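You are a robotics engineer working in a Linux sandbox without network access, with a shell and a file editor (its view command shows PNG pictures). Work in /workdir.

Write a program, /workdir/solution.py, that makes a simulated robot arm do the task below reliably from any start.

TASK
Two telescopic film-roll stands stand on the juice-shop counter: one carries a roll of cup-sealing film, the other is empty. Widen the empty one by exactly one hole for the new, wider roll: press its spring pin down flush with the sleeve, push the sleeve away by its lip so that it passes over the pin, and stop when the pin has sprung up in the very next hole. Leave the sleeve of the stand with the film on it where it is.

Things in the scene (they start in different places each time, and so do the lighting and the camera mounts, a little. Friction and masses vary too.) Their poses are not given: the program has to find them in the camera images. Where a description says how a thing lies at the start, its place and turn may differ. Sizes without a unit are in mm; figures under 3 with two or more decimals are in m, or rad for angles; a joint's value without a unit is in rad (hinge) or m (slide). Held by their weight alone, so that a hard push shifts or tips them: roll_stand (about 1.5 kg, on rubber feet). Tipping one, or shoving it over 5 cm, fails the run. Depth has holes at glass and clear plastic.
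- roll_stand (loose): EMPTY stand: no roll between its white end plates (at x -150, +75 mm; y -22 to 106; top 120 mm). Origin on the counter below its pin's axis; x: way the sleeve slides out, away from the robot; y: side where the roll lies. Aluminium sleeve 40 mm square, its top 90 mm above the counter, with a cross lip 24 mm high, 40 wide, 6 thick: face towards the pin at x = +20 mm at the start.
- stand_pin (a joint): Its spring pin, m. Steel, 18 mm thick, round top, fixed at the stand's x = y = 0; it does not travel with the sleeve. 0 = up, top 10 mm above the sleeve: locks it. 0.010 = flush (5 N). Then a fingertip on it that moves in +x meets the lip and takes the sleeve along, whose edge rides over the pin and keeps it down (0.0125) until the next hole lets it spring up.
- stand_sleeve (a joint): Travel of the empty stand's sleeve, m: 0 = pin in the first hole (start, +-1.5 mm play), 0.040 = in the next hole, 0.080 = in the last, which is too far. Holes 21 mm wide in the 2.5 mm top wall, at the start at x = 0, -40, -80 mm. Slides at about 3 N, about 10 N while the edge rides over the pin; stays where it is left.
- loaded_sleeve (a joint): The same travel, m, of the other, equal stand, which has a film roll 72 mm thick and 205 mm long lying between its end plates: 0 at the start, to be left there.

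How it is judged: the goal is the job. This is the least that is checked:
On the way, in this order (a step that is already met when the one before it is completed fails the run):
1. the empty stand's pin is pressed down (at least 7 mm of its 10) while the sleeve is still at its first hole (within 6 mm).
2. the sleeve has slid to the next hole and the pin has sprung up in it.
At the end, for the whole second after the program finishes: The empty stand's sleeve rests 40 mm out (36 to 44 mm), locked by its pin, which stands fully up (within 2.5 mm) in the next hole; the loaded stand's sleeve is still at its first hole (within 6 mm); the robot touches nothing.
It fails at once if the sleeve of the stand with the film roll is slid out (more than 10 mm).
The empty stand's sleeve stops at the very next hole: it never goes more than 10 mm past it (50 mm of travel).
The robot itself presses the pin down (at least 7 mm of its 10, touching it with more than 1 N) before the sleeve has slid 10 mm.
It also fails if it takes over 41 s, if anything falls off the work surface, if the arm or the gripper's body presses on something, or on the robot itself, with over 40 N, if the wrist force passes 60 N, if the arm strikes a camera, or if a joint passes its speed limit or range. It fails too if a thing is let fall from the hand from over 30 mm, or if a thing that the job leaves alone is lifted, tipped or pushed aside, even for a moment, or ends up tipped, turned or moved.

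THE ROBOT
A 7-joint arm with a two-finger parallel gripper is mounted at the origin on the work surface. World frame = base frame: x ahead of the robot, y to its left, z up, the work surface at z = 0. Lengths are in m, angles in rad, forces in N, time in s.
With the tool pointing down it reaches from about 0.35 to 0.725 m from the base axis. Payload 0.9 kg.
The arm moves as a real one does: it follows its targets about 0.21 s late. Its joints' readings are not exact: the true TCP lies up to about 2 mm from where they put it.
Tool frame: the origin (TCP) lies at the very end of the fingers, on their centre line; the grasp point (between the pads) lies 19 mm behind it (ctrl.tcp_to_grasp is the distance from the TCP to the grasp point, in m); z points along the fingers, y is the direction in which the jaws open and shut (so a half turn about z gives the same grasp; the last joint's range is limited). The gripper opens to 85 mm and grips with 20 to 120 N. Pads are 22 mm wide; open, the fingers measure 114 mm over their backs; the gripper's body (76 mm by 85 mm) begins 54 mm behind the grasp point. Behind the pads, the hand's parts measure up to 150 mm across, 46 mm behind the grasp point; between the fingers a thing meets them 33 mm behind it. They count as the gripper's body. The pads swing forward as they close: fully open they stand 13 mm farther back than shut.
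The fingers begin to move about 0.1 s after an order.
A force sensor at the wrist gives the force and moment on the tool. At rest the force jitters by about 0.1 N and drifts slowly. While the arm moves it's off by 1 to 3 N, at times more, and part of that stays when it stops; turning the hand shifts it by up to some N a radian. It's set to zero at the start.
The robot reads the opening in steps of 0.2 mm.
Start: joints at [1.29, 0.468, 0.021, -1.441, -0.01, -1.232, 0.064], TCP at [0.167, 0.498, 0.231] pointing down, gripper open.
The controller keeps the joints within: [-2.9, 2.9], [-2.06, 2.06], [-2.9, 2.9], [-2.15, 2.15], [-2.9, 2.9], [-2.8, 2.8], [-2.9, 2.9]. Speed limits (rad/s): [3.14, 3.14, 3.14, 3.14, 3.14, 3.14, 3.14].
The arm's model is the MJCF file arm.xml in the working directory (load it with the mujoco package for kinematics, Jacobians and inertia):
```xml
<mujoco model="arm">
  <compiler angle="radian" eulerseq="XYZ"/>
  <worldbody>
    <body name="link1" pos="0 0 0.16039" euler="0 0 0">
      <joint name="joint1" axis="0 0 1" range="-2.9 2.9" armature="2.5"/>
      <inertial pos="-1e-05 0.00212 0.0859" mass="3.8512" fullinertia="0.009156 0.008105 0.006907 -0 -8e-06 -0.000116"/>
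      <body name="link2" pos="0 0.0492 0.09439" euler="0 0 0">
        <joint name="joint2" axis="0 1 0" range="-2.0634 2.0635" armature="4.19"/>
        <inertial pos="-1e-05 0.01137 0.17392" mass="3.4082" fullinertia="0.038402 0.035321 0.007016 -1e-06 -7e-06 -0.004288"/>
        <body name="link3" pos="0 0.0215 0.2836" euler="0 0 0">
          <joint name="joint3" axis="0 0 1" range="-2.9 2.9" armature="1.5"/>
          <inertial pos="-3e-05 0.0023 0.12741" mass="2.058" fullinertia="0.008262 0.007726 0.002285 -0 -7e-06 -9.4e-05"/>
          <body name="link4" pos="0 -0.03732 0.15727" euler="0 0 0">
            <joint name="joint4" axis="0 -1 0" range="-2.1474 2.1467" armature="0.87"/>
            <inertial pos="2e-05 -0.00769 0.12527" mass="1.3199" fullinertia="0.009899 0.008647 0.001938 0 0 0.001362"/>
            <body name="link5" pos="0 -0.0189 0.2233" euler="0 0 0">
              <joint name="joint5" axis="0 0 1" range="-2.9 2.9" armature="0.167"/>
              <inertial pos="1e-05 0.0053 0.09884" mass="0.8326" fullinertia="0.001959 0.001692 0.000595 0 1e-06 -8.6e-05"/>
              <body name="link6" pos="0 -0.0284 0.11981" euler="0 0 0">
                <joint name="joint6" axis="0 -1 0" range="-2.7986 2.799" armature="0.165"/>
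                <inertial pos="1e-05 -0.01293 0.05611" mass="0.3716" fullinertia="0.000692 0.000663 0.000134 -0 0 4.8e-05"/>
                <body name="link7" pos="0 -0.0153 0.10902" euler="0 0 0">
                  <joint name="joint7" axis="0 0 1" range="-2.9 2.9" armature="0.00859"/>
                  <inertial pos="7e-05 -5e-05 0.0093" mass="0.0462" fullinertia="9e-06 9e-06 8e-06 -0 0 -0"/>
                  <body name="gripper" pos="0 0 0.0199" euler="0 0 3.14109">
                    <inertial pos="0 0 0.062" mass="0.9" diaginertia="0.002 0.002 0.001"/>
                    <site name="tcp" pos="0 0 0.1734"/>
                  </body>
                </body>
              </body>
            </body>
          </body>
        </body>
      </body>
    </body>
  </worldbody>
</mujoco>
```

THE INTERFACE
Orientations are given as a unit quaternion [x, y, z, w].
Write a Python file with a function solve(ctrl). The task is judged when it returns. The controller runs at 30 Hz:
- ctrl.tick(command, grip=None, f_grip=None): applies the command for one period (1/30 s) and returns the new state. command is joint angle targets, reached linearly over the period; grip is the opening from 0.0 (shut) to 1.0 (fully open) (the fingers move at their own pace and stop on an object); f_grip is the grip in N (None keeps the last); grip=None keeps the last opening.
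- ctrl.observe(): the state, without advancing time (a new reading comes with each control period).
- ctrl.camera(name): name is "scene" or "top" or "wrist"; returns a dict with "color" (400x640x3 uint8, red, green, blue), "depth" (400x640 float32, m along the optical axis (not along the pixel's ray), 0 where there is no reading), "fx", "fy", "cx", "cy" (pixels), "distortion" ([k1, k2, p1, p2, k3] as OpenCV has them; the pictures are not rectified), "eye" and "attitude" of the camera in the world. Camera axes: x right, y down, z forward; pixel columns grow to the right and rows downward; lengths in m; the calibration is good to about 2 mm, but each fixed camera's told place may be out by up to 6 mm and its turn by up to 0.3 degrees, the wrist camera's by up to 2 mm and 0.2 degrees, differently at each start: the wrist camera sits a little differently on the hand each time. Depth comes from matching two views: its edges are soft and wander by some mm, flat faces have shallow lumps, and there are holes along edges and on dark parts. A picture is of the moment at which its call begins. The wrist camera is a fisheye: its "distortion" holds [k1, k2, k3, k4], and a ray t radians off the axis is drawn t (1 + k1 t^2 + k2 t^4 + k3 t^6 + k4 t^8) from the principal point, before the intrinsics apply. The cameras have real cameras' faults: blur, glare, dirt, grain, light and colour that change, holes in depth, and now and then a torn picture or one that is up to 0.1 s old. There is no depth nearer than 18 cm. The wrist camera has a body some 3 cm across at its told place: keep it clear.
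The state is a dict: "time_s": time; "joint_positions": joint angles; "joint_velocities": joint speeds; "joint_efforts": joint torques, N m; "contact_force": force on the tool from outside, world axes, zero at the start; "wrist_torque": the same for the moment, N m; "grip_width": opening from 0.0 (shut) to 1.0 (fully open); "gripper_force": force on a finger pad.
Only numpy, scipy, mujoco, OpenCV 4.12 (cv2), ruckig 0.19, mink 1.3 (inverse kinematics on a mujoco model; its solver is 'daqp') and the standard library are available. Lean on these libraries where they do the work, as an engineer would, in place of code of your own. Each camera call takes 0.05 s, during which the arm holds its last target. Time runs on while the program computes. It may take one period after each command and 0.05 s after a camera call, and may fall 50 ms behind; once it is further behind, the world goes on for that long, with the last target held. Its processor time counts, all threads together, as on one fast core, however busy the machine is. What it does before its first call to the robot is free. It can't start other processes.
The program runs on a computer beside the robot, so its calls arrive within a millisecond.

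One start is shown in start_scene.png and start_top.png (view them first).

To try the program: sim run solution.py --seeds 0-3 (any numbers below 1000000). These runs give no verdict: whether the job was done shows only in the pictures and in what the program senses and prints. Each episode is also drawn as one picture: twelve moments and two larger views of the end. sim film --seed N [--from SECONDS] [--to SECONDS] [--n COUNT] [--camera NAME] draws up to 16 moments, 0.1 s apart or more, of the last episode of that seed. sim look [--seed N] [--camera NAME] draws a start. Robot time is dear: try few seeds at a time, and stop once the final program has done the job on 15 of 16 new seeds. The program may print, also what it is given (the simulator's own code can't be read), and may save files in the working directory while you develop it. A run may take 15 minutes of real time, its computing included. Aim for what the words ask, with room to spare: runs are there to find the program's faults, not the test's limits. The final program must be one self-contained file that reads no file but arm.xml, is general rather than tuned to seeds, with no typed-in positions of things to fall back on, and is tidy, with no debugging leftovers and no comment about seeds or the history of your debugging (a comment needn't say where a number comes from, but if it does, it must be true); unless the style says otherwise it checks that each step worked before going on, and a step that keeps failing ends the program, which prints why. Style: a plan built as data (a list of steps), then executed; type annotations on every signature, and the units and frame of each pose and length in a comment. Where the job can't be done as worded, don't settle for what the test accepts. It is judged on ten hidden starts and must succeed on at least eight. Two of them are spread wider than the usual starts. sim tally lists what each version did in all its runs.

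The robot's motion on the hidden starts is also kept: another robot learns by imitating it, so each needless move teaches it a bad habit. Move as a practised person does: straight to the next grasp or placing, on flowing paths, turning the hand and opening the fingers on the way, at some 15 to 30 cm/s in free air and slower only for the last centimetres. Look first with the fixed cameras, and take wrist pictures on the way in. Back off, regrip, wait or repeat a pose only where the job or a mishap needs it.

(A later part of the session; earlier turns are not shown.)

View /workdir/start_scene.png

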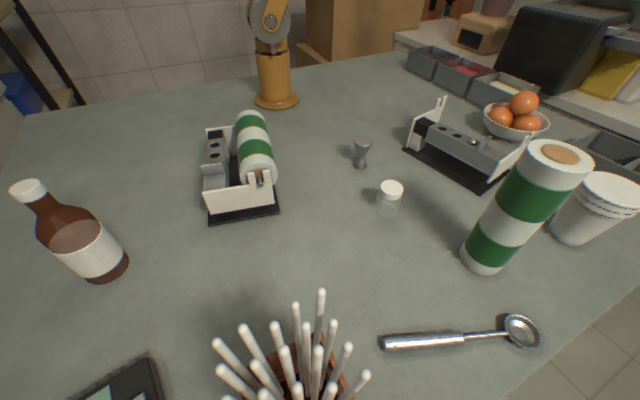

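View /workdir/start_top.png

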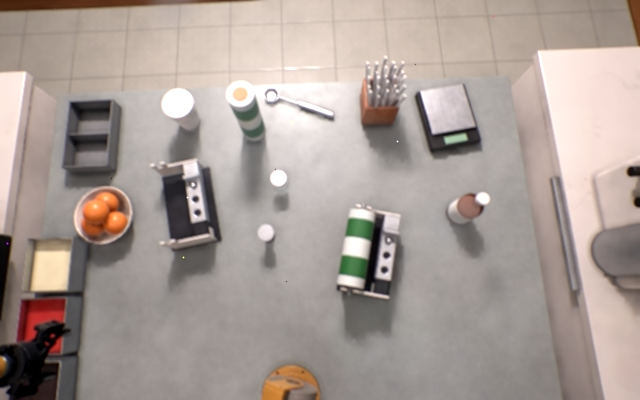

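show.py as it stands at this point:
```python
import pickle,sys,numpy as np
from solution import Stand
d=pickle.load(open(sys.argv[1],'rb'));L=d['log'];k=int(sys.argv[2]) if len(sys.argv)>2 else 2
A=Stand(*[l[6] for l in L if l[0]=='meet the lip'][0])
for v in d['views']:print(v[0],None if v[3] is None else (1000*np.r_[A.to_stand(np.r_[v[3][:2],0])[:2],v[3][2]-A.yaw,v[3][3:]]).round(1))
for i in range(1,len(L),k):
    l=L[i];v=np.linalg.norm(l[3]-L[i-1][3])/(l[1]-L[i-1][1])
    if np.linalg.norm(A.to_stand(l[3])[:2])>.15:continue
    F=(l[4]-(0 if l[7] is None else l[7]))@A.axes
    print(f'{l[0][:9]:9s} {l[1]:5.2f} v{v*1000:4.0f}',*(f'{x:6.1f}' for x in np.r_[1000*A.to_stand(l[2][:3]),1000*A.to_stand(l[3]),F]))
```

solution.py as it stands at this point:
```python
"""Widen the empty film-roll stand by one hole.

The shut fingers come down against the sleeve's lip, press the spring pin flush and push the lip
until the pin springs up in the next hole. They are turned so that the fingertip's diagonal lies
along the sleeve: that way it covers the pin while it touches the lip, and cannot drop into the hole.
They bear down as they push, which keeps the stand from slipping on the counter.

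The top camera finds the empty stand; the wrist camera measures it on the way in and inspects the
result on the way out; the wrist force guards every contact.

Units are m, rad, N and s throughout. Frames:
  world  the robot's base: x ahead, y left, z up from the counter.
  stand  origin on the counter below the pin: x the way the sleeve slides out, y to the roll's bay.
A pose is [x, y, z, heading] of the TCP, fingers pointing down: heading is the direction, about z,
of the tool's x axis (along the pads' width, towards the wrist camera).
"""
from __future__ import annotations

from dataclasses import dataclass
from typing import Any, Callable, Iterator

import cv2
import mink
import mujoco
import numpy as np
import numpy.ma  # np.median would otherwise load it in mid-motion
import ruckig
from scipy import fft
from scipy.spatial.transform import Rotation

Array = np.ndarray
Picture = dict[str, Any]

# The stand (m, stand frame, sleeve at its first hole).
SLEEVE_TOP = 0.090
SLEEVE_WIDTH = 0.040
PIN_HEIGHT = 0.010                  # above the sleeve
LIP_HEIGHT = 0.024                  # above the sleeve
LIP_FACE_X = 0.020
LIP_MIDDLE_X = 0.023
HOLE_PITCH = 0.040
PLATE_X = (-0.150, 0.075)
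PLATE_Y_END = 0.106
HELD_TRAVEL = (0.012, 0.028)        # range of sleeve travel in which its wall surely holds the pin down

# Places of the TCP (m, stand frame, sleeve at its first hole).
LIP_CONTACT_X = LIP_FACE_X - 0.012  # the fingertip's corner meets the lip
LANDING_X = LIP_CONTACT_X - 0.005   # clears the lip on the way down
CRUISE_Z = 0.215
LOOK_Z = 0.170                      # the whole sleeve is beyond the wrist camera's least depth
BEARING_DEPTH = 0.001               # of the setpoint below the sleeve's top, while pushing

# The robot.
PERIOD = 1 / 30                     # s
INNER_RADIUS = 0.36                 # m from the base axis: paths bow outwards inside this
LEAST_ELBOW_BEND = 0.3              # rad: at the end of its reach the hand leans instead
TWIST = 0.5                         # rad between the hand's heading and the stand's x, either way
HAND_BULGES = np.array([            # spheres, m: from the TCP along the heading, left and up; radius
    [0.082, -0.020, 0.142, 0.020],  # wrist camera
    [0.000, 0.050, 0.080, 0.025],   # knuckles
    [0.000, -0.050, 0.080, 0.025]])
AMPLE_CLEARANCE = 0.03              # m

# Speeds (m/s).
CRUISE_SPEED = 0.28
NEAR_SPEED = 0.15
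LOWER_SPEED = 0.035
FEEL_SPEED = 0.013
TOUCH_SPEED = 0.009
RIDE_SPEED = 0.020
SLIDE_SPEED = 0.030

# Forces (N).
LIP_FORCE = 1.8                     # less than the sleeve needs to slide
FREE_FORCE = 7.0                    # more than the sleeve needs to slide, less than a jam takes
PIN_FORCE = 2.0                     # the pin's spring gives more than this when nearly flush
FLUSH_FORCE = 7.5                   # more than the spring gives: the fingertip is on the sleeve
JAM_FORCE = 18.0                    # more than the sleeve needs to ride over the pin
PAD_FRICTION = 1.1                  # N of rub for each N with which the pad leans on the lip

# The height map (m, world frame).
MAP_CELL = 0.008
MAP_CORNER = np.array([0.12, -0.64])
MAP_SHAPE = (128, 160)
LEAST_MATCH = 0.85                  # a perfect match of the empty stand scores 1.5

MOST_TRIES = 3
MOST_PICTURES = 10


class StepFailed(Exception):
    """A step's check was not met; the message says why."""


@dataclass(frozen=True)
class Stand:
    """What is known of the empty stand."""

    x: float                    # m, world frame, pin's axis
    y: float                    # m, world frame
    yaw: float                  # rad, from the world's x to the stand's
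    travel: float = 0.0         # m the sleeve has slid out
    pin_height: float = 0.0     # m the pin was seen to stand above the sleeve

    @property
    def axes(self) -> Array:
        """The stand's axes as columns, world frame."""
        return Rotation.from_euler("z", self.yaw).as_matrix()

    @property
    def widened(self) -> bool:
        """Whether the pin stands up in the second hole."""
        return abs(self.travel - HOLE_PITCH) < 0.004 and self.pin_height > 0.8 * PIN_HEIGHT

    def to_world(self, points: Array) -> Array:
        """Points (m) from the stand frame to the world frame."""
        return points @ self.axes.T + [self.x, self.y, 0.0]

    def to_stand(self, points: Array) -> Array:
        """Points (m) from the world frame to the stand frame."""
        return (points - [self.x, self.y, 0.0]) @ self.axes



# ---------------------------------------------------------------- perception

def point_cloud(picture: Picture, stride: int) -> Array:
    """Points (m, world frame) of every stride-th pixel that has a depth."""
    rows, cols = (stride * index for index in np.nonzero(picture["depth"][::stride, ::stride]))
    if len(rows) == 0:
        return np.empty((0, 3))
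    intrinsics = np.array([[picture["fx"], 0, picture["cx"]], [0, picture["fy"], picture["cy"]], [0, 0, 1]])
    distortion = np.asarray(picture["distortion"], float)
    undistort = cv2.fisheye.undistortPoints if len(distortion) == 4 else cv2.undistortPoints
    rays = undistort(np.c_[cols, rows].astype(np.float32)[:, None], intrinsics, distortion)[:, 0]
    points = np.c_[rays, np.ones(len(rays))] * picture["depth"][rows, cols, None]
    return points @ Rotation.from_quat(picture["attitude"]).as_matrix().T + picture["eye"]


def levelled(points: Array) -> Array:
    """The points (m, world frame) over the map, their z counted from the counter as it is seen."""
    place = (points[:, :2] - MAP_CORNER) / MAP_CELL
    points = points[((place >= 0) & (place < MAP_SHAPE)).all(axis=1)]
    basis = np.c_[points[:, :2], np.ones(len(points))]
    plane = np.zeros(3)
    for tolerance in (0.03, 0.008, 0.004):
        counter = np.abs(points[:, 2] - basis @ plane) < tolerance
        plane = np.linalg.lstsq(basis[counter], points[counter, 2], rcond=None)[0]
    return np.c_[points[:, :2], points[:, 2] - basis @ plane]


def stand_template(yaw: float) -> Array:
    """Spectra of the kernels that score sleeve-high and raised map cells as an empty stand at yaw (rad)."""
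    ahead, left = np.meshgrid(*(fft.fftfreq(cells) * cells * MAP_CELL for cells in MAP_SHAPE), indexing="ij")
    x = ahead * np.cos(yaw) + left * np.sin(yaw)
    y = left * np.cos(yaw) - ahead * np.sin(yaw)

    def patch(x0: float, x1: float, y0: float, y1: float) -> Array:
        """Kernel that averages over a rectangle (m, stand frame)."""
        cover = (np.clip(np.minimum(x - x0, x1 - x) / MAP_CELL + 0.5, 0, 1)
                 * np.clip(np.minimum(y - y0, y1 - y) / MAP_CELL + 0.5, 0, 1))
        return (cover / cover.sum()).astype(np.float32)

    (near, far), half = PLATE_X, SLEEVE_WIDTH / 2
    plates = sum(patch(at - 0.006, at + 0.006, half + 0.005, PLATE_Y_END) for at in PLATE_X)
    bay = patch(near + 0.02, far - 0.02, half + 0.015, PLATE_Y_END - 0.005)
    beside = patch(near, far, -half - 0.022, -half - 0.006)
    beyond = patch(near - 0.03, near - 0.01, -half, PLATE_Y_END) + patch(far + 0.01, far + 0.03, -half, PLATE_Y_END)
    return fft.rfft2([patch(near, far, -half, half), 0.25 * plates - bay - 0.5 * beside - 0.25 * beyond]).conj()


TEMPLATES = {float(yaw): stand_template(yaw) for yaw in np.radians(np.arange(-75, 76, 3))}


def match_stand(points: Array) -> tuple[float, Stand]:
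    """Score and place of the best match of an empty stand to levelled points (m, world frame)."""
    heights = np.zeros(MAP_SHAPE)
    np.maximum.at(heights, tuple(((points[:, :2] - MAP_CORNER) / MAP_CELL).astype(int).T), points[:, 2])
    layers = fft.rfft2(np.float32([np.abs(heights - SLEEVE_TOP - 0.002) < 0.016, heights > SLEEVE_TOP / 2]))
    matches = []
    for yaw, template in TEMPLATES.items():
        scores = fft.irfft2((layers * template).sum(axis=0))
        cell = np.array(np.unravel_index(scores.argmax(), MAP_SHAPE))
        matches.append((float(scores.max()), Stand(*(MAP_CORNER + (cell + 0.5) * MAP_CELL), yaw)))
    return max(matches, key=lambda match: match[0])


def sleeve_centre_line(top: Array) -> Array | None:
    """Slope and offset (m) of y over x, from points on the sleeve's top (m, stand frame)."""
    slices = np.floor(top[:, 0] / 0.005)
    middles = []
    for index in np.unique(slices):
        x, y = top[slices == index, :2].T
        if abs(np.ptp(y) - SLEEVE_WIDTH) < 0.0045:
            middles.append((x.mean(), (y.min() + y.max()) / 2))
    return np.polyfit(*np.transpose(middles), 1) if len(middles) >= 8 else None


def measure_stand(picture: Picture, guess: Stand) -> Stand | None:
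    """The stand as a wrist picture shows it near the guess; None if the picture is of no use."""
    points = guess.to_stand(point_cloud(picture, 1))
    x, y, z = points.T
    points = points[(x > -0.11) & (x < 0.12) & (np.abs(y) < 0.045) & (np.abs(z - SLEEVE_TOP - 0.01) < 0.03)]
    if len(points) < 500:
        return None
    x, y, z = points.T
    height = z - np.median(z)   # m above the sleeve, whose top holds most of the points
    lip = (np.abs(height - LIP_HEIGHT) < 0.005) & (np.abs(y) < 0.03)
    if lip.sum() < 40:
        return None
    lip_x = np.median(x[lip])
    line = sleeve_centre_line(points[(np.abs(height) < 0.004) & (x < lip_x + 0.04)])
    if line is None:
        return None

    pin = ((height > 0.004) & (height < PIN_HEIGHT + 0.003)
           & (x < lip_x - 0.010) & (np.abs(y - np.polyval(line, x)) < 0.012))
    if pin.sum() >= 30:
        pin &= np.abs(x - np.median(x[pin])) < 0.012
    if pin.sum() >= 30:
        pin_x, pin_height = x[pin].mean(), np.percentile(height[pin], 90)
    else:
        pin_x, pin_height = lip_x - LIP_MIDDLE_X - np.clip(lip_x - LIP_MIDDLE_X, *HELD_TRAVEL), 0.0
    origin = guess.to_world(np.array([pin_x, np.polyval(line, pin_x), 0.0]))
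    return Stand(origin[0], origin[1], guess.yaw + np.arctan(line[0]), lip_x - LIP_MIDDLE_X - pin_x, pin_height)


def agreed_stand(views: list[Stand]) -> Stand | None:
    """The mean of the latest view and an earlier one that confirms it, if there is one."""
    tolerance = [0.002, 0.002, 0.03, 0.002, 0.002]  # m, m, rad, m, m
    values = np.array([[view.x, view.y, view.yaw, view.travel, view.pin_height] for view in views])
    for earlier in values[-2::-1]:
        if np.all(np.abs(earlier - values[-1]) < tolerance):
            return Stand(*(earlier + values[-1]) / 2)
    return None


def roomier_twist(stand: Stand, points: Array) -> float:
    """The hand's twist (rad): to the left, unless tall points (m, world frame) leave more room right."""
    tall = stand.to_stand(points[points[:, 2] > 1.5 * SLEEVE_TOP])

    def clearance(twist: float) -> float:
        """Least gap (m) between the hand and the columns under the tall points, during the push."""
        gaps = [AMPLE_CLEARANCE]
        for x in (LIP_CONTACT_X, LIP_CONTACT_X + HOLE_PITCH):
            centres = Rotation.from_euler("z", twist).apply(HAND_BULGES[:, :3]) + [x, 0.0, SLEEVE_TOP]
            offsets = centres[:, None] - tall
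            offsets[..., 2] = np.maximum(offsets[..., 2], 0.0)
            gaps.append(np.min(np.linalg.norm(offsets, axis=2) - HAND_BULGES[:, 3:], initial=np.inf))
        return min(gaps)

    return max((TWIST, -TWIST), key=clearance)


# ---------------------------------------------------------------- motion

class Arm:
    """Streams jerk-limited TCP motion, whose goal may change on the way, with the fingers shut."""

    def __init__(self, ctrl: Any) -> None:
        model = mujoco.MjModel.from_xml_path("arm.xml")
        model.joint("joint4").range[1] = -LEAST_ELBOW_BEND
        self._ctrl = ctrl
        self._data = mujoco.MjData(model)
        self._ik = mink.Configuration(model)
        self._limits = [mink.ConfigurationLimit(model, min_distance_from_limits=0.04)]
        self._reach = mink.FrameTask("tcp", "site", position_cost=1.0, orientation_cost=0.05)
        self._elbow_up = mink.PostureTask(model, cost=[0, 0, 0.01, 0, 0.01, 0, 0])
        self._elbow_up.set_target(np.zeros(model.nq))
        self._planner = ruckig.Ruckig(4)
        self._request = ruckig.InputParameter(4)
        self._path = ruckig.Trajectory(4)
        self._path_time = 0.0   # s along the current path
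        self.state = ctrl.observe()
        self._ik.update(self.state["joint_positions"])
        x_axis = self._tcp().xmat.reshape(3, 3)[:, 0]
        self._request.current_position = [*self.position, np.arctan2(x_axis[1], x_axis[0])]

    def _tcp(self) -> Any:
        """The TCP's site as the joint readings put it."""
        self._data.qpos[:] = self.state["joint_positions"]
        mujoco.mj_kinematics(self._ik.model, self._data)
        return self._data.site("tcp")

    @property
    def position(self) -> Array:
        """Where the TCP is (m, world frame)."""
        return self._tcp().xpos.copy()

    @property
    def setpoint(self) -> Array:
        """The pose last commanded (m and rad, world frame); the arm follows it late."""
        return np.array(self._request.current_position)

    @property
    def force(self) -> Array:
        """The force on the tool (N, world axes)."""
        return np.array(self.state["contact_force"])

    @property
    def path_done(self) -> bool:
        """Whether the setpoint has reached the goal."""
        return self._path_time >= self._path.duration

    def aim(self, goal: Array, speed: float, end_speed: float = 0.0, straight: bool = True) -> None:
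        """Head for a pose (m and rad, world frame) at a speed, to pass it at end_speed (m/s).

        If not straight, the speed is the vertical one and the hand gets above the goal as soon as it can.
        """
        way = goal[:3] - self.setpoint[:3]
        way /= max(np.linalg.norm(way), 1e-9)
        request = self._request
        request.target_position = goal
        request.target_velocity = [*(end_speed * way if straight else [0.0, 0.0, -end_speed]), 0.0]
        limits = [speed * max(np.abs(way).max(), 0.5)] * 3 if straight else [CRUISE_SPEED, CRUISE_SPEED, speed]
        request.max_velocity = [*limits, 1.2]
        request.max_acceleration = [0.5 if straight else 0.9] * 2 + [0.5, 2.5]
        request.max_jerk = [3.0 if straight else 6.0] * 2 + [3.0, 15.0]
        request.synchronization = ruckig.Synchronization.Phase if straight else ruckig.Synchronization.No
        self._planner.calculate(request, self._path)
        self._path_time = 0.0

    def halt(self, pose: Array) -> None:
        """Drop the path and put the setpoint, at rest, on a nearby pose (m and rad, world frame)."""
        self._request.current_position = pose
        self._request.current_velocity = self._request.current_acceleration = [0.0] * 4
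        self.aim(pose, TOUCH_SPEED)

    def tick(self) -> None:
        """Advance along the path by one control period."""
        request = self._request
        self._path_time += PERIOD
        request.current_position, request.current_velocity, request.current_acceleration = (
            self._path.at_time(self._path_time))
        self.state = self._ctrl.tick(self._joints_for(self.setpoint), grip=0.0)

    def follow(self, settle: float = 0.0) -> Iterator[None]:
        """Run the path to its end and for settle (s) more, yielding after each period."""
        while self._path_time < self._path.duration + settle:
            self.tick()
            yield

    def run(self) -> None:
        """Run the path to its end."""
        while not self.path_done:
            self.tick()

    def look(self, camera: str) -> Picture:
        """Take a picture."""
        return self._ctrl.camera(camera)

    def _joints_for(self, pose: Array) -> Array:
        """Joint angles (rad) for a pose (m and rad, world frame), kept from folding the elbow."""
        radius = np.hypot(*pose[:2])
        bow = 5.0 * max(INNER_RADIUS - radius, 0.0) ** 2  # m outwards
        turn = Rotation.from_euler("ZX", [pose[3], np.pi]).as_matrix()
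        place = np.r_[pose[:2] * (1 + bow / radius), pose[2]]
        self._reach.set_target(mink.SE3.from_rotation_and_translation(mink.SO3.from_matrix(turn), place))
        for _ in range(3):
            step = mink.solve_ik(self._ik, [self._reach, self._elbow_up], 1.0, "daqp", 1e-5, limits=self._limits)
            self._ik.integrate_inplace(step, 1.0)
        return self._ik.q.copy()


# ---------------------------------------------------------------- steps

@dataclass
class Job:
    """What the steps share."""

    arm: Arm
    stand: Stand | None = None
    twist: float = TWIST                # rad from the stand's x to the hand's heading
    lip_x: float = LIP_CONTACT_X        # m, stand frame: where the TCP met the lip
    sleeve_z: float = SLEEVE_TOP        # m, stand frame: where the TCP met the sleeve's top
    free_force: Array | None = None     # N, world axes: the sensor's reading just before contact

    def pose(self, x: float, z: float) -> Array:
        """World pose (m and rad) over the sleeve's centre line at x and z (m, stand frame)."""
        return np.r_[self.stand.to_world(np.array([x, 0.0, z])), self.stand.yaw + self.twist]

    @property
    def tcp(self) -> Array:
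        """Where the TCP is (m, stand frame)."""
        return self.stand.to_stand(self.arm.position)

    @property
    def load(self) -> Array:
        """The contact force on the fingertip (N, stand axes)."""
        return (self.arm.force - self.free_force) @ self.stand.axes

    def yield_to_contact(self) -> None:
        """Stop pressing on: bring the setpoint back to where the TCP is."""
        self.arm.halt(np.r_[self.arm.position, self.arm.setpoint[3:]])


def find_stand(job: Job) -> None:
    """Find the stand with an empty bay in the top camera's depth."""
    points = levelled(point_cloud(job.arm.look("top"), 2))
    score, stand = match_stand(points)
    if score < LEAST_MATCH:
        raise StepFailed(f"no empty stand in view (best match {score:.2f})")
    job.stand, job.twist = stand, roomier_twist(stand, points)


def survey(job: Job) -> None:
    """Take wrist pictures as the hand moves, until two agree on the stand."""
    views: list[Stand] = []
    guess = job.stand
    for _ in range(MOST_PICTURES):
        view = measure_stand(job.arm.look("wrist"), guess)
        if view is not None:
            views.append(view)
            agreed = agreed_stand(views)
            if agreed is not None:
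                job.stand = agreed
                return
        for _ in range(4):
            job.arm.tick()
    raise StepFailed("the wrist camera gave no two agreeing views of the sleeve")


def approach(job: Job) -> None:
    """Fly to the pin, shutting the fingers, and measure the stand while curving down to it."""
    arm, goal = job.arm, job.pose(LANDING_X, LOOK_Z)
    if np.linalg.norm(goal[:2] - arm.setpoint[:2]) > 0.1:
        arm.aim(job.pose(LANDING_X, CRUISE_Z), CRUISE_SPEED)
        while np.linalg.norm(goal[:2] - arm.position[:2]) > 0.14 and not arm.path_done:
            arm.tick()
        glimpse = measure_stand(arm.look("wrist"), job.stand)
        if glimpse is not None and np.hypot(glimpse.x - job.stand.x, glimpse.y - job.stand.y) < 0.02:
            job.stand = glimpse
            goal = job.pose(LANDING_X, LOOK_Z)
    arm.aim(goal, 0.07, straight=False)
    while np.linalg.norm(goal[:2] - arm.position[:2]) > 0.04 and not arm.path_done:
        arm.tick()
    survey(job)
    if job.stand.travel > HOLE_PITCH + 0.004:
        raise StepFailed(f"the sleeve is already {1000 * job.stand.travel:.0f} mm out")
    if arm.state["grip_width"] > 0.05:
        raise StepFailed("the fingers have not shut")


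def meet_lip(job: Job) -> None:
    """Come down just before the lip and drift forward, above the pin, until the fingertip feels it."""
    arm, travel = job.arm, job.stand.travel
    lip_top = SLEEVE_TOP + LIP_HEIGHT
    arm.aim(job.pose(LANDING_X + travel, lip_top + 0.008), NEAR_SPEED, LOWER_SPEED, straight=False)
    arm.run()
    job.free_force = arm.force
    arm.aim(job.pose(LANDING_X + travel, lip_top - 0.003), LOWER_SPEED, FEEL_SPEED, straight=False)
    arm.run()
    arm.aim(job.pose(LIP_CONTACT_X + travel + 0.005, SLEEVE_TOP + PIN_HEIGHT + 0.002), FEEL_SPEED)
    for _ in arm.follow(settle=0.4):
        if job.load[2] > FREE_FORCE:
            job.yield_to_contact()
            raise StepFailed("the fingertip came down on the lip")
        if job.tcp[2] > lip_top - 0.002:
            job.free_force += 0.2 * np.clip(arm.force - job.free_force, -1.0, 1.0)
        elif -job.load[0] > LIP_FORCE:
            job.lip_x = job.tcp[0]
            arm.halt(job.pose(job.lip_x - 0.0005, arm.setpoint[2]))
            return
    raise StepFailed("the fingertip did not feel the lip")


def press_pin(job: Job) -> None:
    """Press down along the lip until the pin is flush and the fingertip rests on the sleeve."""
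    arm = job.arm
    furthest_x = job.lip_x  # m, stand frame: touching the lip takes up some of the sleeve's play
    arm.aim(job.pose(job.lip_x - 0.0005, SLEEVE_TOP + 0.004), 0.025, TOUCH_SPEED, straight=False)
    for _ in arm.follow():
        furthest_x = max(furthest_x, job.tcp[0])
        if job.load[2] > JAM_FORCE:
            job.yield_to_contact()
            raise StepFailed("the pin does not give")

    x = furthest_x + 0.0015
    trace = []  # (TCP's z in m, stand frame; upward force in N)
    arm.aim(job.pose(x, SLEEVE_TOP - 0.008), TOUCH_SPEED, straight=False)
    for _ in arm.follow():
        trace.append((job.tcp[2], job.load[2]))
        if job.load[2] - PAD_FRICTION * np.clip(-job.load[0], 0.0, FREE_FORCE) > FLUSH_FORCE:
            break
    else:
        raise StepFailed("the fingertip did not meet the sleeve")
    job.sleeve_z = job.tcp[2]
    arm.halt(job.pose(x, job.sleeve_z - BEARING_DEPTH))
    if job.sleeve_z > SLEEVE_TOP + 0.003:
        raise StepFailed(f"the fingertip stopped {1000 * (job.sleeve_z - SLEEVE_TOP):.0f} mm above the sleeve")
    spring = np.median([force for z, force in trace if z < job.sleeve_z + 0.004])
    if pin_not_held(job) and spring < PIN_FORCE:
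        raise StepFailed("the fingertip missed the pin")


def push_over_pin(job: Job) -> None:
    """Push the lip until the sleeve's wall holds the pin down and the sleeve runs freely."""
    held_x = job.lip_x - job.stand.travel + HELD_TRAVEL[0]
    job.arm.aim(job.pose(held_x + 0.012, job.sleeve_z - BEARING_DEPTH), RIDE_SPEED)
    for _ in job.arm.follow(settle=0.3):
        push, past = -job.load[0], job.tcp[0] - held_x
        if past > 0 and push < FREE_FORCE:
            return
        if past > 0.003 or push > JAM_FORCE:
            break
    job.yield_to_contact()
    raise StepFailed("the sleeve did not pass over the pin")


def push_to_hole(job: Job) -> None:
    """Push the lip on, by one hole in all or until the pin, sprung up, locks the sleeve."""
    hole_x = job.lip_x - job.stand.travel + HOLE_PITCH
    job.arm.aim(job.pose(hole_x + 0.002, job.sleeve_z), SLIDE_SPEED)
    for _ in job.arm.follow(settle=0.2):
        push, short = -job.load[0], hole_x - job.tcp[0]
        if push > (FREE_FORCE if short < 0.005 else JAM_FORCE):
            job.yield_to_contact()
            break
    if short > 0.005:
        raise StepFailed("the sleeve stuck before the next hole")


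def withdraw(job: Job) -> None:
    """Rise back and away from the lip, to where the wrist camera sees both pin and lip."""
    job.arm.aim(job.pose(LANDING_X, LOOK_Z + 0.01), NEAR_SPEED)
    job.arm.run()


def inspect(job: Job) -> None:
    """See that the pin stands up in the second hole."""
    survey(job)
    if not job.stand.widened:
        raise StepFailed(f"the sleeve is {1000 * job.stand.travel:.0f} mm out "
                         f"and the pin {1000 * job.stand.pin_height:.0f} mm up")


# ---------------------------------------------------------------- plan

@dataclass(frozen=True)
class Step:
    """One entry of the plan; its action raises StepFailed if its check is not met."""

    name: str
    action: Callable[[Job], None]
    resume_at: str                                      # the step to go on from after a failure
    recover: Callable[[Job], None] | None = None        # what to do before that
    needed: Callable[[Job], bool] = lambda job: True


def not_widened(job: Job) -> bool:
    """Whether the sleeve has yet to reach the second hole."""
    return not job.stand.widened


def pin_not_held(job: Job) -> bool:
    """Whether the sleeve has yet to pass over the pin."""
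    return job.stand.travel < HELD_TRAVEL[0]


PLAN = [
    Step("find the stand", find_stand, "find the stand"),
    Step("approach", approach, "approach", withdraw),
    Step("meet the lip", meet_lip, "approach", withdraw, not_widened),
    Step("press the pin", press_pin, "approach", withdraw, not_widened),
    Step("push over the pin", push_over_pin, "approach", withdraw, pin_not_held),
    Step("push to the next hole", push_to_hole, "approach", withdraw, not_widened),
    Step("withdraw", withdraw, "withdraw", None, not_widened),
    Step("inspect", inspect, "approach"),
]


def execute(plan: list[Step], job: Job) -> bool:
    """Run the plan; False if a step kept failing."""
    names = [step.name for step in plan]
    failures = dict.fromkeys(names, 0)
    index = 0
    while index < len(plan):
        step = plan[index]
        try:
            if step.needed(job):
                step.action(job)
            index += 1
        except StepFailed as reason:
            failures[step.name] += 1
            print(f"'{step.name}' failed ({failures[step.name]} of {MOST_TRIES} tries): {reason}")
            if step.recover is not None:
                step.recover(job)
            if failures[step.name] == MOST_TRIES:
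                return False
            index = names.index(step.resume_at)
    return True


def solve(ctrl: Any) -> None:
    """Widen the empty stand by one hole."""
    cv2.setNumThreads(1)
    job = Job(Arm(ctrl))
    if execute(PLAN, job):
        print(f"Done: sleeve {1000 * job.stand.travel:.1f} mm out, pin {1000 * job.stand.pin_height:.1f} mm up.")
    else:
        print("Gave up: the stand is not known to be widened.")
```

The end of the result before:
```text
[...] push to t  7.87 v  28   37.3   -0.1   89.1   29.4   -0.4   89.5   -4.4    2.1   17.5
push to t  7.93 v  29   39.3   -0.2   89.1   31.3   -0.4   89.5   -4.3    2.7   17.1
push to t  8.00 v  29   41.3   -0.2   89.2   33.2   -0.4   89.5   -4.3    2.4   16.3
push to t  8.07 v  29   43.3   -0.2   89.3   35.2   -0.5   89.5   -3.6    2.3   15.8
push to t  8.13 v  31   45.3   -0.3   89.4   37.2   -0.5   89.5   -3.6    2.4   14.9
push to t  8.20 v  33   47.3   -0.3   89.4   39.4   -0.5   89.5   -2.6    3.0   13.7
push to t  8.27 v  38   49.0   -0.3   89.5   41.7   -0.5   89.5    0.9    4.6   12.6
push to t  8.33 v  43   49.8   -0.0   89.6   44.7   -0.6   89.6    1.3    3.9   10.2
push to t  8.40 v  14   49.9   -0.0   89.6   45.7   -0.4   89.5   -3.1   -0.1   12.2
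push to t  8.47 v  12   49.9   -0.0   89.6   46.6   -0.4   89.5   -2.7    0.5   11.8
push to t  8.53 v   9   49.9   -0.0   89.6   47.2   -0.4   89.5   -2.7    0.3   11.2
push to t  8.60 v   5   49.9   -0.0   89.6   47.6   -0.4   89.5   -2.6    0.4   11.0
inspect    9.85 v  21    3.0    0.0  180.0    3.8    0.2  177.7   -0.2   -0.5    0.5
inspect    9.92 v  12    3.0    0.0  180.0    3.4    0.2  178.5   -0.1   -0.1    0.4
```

```bash
cd /workdir; python - <<'E'
s=open('solution.py').read()
def rep(a,b):
    global s
    assert s.count(a)==1,a
    s=s.replace(a,b)
def between(a,b,new):
    global s
    i=s.index(a);j=s.index(b,i);s=s[:i]+new+s[j:]
rep("import dataclass\n","import dataclass, replace\n")
between("HELD_TRAVEL = (","\n\n# Places","""HELD_TRAVEL = 0.012                 # of the sleeve: from here its wall holds the pin down
RISING_TRAVEL = 0.030               # of the sleeve: from here the pin rises into the next hole""")
s=s.replace("HELD_TRAVEL[0]","HELD_TRAVEL")
rep('''    """The stand as a wrist picture shows it near the guess; None if the picture is of no use."""''',
'''    """The stand as a wrist picture shows it near the guess; None if the picture is of no use.

    If no pin shows above the sleeve, the guess's travel says how far behind the lip it is.
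    """''')
rep("np.clip(lip_x - LIP_MIDDLE_X, *HELD_TRAVEL)","min(guess.travel, RISING_TRAVEL)")
rep("FREE_FORCE = 7.0","FREE_FORCE = 8.0")
rep("m, stand frame: where the TCP met the lip\n","m, stand frame: where the TCP met the lip\n    zero_x: float = LIP_CONTACT_X       # m, stand frame: where it would meet it at the first hole\n")
rep('''    def yield_to_contact''','''    def follow_sleeve(self) -> float:
        """Note the travel (m) to which the fingertip has pushed the sleeve, and return it."""
        self.stand = replace(self.stand, travel=self.tcp[0] - self.zero_x, pin_height=0.0)
        return self.stand.travel

    def yield_to_contact''')
rep("travel + 0.005, SLEEVE_TOP","travel + 0.007, SLEEVE_TOP")
rep('''        elif -job.load[0] > LIP_FORCE:
            job.lip_x = job.tcp[0]
            arm.halt(job.pose(job.lip_x - 0.0005, arm.setpoint[2]))
''','''        elif -job.load[0] > LIP_FORCE and job.tcp[0] > LIP_CONTACT_X + travel - 0.004:
            job.lip_x, job.zero_x = job.tcp[0], job.tcp[0] - travel
            arm.halt(job.pose(job.lip_x, arm.setpoint[2]))
''')
rep("job.pose(job.lip_x - 0.0005, SLEEVE_TOP + 0.004)","job.pose(job.lip_x, SLEEVE_TOP + 0.004)")
rep("    x = furthest_x + 0.0015\n","    x = furthest_x + 0.003  # m, stand frame: the sinking pin gives more play; keep leaning on the lip\n")
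between("    held_x = job.lip_x","    job.yield_to_contact()\n    raise StepFailed(\"the sleeve did not pass",'''    job.arm.aim(job.pose(job.zero_x + 2 * HELD_TRAVEL, job.sleeve_z - BEARING_DEPTH), RIDE_SPEED)
    for _ in job.arm.follow(settle=0.3):
        push, travel = -job.load[0], job.follow_sleeve()
        if travel > HELD_TRAVEL and push < FREE_FORCE:
            return
        if travel > HELD_TRAVEL + 0.003 or push > JAM_FORCE:
            break
''')
between("    hole_x = job.lip_x",'        raise StepFailed("the sleeve stuck','''    job.arm.aim(job.pose(job.zero_x + HOLE_PITCH + 0.002, job.sleeve_z), SLIDE_SPEED)
    for _ in job.arm.follow(settle=0.2):
        push, travel = -job.load[0], job.follow_sleeve()
        if push > (FREE_FORCE if travel > RISING_TRAVEL else JAM_FORCE):
            job.yield_to_contact()
            break
    if job.stand.travel < HOLE_PITCH - 0.005:
''')
open('solution.py','w').write(s)
E
cat > iktest.py <<'E'
import solution as S,numpy as np
class C:
    def __init__(s):s.q=np.array([1.29,.468,.021,-1.441,-.01,-1.232,.064]);s.v=0;s.lo=s.q*0;s.hi=s.q*0
    def observe(s):return dict(joint_positions=s.q)
    def tick(s,q,grip):
        s.v=max(s.v,np.abs(q-s.q).max()*30);s.q=q;s.lo=np.minimum(s.lo,q);s.hi=np.maximum(s.hi,q);return s.observe()
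for x,y,yaw in[(.34,-.33,.7),(.36,-.1,0),(.36,.12,-.7),(.72,-.22,-.3),(.7,.25,.5),(.66,-.38,-.7),(.75,0,0)]:
  for tw in(.5,-.5):
    c=C();j=S.Job(S.Arm(c),S.Stand(x,y,yaw),tw);e=[]
    for a,z,v in[(.003,.215,.28),(.003,.17,.07),(.008,.09,.15),(.05,.09,.03),(.003,.18,.15)]:
        j.arm.aim(j.pose(a,z),v);j.arm.run();e.append((round(1000*np.linalg.norm(j.tcp-[a,0,z]),1).item(),round(np.degrees(np.arccos(min(1,-j.arm._tcp().xmat[8]))))))
    print(x,y,tw,e,round(c.v,2),np.maximum(-c.lo,c.hi).round(2))
E
python iktest.py
cat solution.py tail.py > dbg.py
(cat solution.py; cat <<'E'
roomier_twist=lambda s,p:-TWIST
_n=[0]
def _short(job):
    _n[0]+=1
    if _n[0]>1:return push_to_hole(job)
    job.arm.aim(job.pose(job.zero_x+.021,job.sleeve_z),SLIDE_SPEED)
    for _ in job.arm.follow(.2):job.follow_sleeve()
PLAN[5]=replace(PLAN[5],action=_short)
E
cat tail.py) > fault.py; sim run fault.py --seeds 5 ; sim run dbg.py --seeds 0-1; ls -t data | head -3
```

```text
0.34 -0.33 0.5 [(0.0, 0), (0.0, 0), (0.0, 0), (0.0, 0), (0.0, 0)] 1.05 [1.3  0.56 0.   2.07 0.   1.23 1.9 ]
0.34 -0.33 -0.5 [(0.0, 0), (0.0, 0), (0.0, 0), (0.0, 0), (0.0, 0)] 1.05 [1.3  0.56 0.   2.07 0.   1.23 0.9 ]
0.36 -0.1 0.5 [(0.0, 0), (0.0, 0), (0.0, 0), (0.0, 0), (0.0, 0)] 0.89 [1.3  0.47 0.   2.08 0.   1.23 0.69]
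0.36 -0.1 -0.5 [(0.0, 0), (0.0, 0), (0.0, 0), (0.0, 0), (0.0, 0)] 0.89 [1.3  0.47 0.   2.08 0.   1.23 0.36]
0.36 0.12 0.5 [(0.0, 0), (0.0, 0), (0.0, 0), (0.0, 0), (0.0, 0)] 0.73 [1.3  0.47 0.   2.08 0.   1.23 0.59]
0.36 0.12 -0.5 [(0.0, 0), (0.0, 0), (0.0, 0), (0.0, 0), (0.0, 0)] 0.88 [1.3  0.47 0.   2.08 0.   1.23 1.59]
0.72 -0.22 0.5 [(0.7, 5), (0.4, 2), (0.0, 0), (1.1, 7), (0.4, 3)] 2.2 [1.3  1.24 0.1  1.73 0.1  1.72 0.49]
0.72 -0.22 -0.5 [(0.7, 5), (0.4, 2), (0.0, 0), (1.1, 7), (0.4, 3)] 2.2 [1.3  1.24 0.1  1.73 0.1  1.72 0.56]
0.7 0.25 0.5 [(0.5, 3), (0.1, 1), (0.0, 0), (0.8, 6), (0.2, 1)] 1.58 [1.3  1.24 0.08 1.45 0.08 1.72 0.62]
0.7 0.25 -0.5 [(0.5, 3), (0.1, 1), (0.0, 0), (0.8, 6), (0.2, 1)] 1.58 [1.3  1.24 0.08 1.45 0.08 1.72 0.41]
0.66 -0.38 0.5 [(0.9, 6), (0.6, 4), (0.2, 1), (1.3, 9), (0.7, 4)] 2.28 [1.3  1.24 0.12 1.86 0.12 1.72 0.4 ]
0.66 -0.38 -0.5 [(0.9, 6), (0.6, 4), (0.2, 1), (1.3, 9), (0.7, 4)] 2.28 [1.3  1.24 0.12 1.86 0.12 1.72 0.73]
0.75 0 0.5 [(0.7, 4), (0.3, 2), (0.0, 0), (1.0, 7), (0.4, 2)] 2.08 [1.3  1.24 0.09 1.57 0.09 1.72 0.46]
0.75 0 -0.5 [(0.7, 4), (0.3, 2), (0.0, 0), (1.0, 7), (0.4, 2)] 2.08 [1.3  1.24 0.09 1.57 0.09 1.72 0.56]
seed 5: ran (16.5 s)
  peaks (forces smoothed over 0.04 s; joint_speed as a share of its limit): {'wrist_N': 20.86, 'joint_speed': 0.29}
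  printed:
    'inspect' failed (1 of 3 tries): the sleeve is 19 mm out and the pin 0 mm up
    Done: sleeve 41.1 mm out, pin 10.1 mm up.
    data/run_0.412_-0.300_0.00.pkl twist -0.5 pics aaaiiaaii start travel -1.1 sleeve_z 89.5 lip_x 25.6 shift [ 0.1 -0.2]
seed 5 drawn, picture: /workdir/pics/film_26_5.png
1 run
seed 0: ran (10.33 s)
  peaks (forces smoothed over 0.04 s; joint_speed as a share of its limit): {'wrist_N': 20.88, 'joint_speed': 0.19}
  printed:
    Done: sleeve 40.5 mm out, pin 9.8 mm up.
    data/run_0.548_0.116_-0.31.pkl twist 0.5 pics aaaii start travel -0.2 sleeve_z 89.5 lip_x 8.2 shift [ 0.3 -0.1]
seed 1: ran (11.37 s)
  peaks (forces smoothed over 0.04 s; joint_speed as a share of its limit): {'wrist_N': 17.07, 'joint_speed': 0.27}
  printed:
    Done: sleeve 40.5 mm out, pin 9.8 mm up.
    data/run_0.420_-0.212_0.42.pkl twist 0.5 pics aaaii start travel 0.4 sleeve_z 89.6 lip_x 9.4 shift [-0. -0.]
seed 0 drawn, picture: /workdir/pics/film_28_0.png
seed 1 drawn, picture: /workdir/pics/film_28_1.png
2 run
run_0.548_0.116_-0.31.pkl
run_0.420_-0.212_0.42.pkl
run_0.412_-0.300_0.00.pkl
```

```bash
cd /workdir; for f in data/run_0.548* data/run_0.420*; do python show.py $f | grep -e ^press -e '^push o'; echo; done
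```

View /workdir/pics/film_28_0.png

```text
press the  4.53 v  10    8.2    0.0  104.9    8.4   -0.4  105.9   -2.7   -0.4    2.8
press the  4.60 v   5    8.2    0.0  104.4    8.7   -0.4  105.6   -2.4   -0.1    2.8
press the  4.67 v   3    8.2    0.0  103.0    8.8   -0.3  105.5   -3.0   -0.9    3.0
press the  4.73 v   9    8.2    0.0  101.4    9.3   -0.1  105.4   -2.6   -1.8    3.0
press the  4.80 v  12    8.2    0.0   99.7    9.6    0.2  104.8   -4.0   -1.3    3.9
press the  4.87 v  20    8.2    0.0   98.0    9.6    0.3  103.6   -4.0   -0.4    4.7
press the  4.93 v  26    8.2    0.0   96.4    9.5    0.2  102.0   -3.4    0.5    4.0
press the  5.00 v  28    8.2    0.0   94.9    9.4    0.1  100.1   -2.3   -0.1    2.9
press the  5.07 v  22    8.2    0.0   94.1    9.4    0.0   98.5   -2.4   -0.1    5.1
press the  5.13 v  19    8.2   -0.0   93.5    9.4    0.1   97.2   -3.2   -0.2    5.6
press the  5.20 v  15    9.3   -0.4   92.9    9.4    0.1   96.2   -2.9   -0.3    6.2
press the  5.27 v  13   11.3   -0.4   92.3    9.4    0.1   95.3   -3.1   -0.3    6.9
press the  5.33 v  18   12.5   -0.0   91.7    9.3    0.1   94.2   -2.8    0.3    6.3
press the  5.40 v  21   12.7    0.0   91.1    9.3   -0.0   92.8   -3.1    1.3    6.2
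press the  5.47 v  15   12.7    0.0   90.5    9.6   -0.0   91.8   -4.5    0.6    7.0
press the  5.53 v  13   12.7    0.0   89.9    9.7   -0.0   90.9   -4.9    0.5    7.3
press the  5.60 v   9   12.7    0.0   89.3    9.7   -0.0   90.2   -5.3    0.8    7.5
press the  5.67 v   7   12.7    0.0   88.7    9.7   -0.0   89.6   -5.6    0.6   10.8
press the  5.73 v   2   12.7    0.0   88.1    9.9   -0.0   89.6   -6.6   -0.5   13.7
press the  5.80 v   4   12.7    0.0   87.5   10.1    0.0   89.5   -6.7   -1.2   16.4
push over  5.87 v   6   12.8    0.0   88.5   10.5    0.1   89.5   -6.8   -2.4   18.3
push over  5.93 v   3   13.7    0.0   88.5   10.7    0.1   89.5   -6.7   -1.9   17.8
push over  6.00 v   7   15.1    0.0   88.5   11.1    0.1   89.5   -5.5   -2.1   17.3
push over  6.07 v  14   16.4    0.0   88.5   11.9    0.1   89.5   -6.1   -2.9   17.2
push over  6.13 v  15   17.7    0.0   88.5   12.9    0.1   89.4   -8.4   -3.9   19.0
push over  6.20 v  13   19.1    0.0   88.5   13.7    0.1   89.4   -8.9   -3.3   19.0
push over  6.27 v  22   20.4    0.0   88.5   15.1    0.1   89.4   -7.6   -4.5   18.0
push over  6.33 v  26   21.7    0.0   88.5   16.7    0.1   89.4   -6.1   -4.7   17.3
push over  6.40 v  25   23.1    0.0   88.5   18.4    0.1   89.4   -4.7   -4.6   15.9
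push over  6.47 v  23   24.4    0.0   88.5   20.0    0.1   89.4   -4.4   -4.8   15.9

press the  5.53 v   8    9.4   -0.0  104.1    9.9    0.2  105.1   -2.3    0.1    3.0
press the  5.60 v   4    9.4   -0.0  103.1   10.1    0.1  104.9   -2.8    1.1    2.9
press the  5.67 v   4    9.4   -0.0  101.5   10.2   -0.1  104.8   -3.9    1.8    3.4
press the  5.73 v   9    9.4   -0.0   99.9   10.5   -0.4  104.4   -4.9    2.7    4.7
press the  5.80 v  16    9.4   -0.0   98.2   10.6   -0.7  103.5   -5.6    1.0    5.9
press the  5.87 v  19    9.4   -0.0   96.5   10.5   -1.0  102.3   -5.6    0.3    6.2
press the  5.93 v  21    9.4   -0.0   95.0   10.5   -1.2  101.0   -6.0    0.0    6.2
press the  6.00 v  22    9.4   -0.0   94.1   10.5   -1.3   99.5   -6.9   -0.3    7.9
press the  6.07 v  16    9.4    0.0   93.5   10.5   -1.4   98.3   -6.3    0.2   10.5
press the  6.13 v  15   10.6    0.3   92.9   10.5   -1.4   97.3   -6.3    0.8   10.5
press the  6.20 v  13   12.5    0.4   92.3   10.5   -1.5   96.4   -6.8    1.4   11.0
press the  6.27 v  14   13.5    0.0   91.7   10.6   -1.5   95.6   -6.8    1.3   11.0
press the  6.33 v  17   13.6   -0.0   91.1   10.7   -1.4   94.5   -7.5   -0.0    9.4
press the  6.40 v  16   13.6   -0.0   90.5   10.8   -1.2   93.4   -7.0   -0.3    8.4
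press the  6.47 v  14   13.6   -0.0   89.9   11.1   -1.2   92.5   -6.8   -0.7    7.1
press the  6.53 v  11   13.6   -0.0   89.3   11.4   -1.1   91.7   -6.2   -0.5    7.3
press the  6.60 v   9   13.6   -0.0   88.7   11.6   -1.1   91.1   -5.9    0.0    7.1
press the  6.67 v   9   13.6   -0.0   88.1   11.9   -1.1   90.6   -5.6    0.4    7.3
press the  6.73 v   9   13.6   -0.0   87.5   12.1   -1.2   90.1   -5.8    0.8    7.2
press the  6.80 v   7   13.6   -0.0   86.9   12.4   -1.3   89.6   -5.5    2.5   11.6
push over  6.87 v   3   13.6    0.0   88.6   12.6   -1.4   89.6   -5.2    3.4   15.6
push over  6.93 v   2   14.1    0.0   88.6   12.8   -1.4   89.5   -5.1    3.4   15.7
push over  7.00 v   1   15.3    0.0   88.6   12.8   -1.3   89.5   -5.3    2.4   15.5
push over  7.07 v   3   16.7   -0.0   88.6   13.0   -1.3   89.5   -5.9    0.7   14.6
push over  7.13 v   8   18.0    0.0   88.6   13.4   -1.3   89.6   -7.5    1.2   14.3
push over  7.20 v  13   19.3    0.0   88.6   14.2   -1.3   89.5   -8.7    1.8   15.2
push over  7.27 v  20   20.7    0.0   88.6   15.4   -1.3   89.5   -7.4    1.8   14.0
push over  7.33 v  23   22.0   -0.0   88.6   16.9   -1.3   89.5   -6.1    2.4   13.7
push over  7.40 v  23   23.3   -0.0   88.6   18.4   -1.4   89.5   -5.0    2.5   13.0
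push over  7.47 v  23   24.7    0.0   88.6   20.0   -1.4   89.6   -3.9    2.6   12.9
push over  7.53 v  22   26.0   -0.0   88.6   21.5   -1.4   89.5   -4.1    2.8   12.2
```

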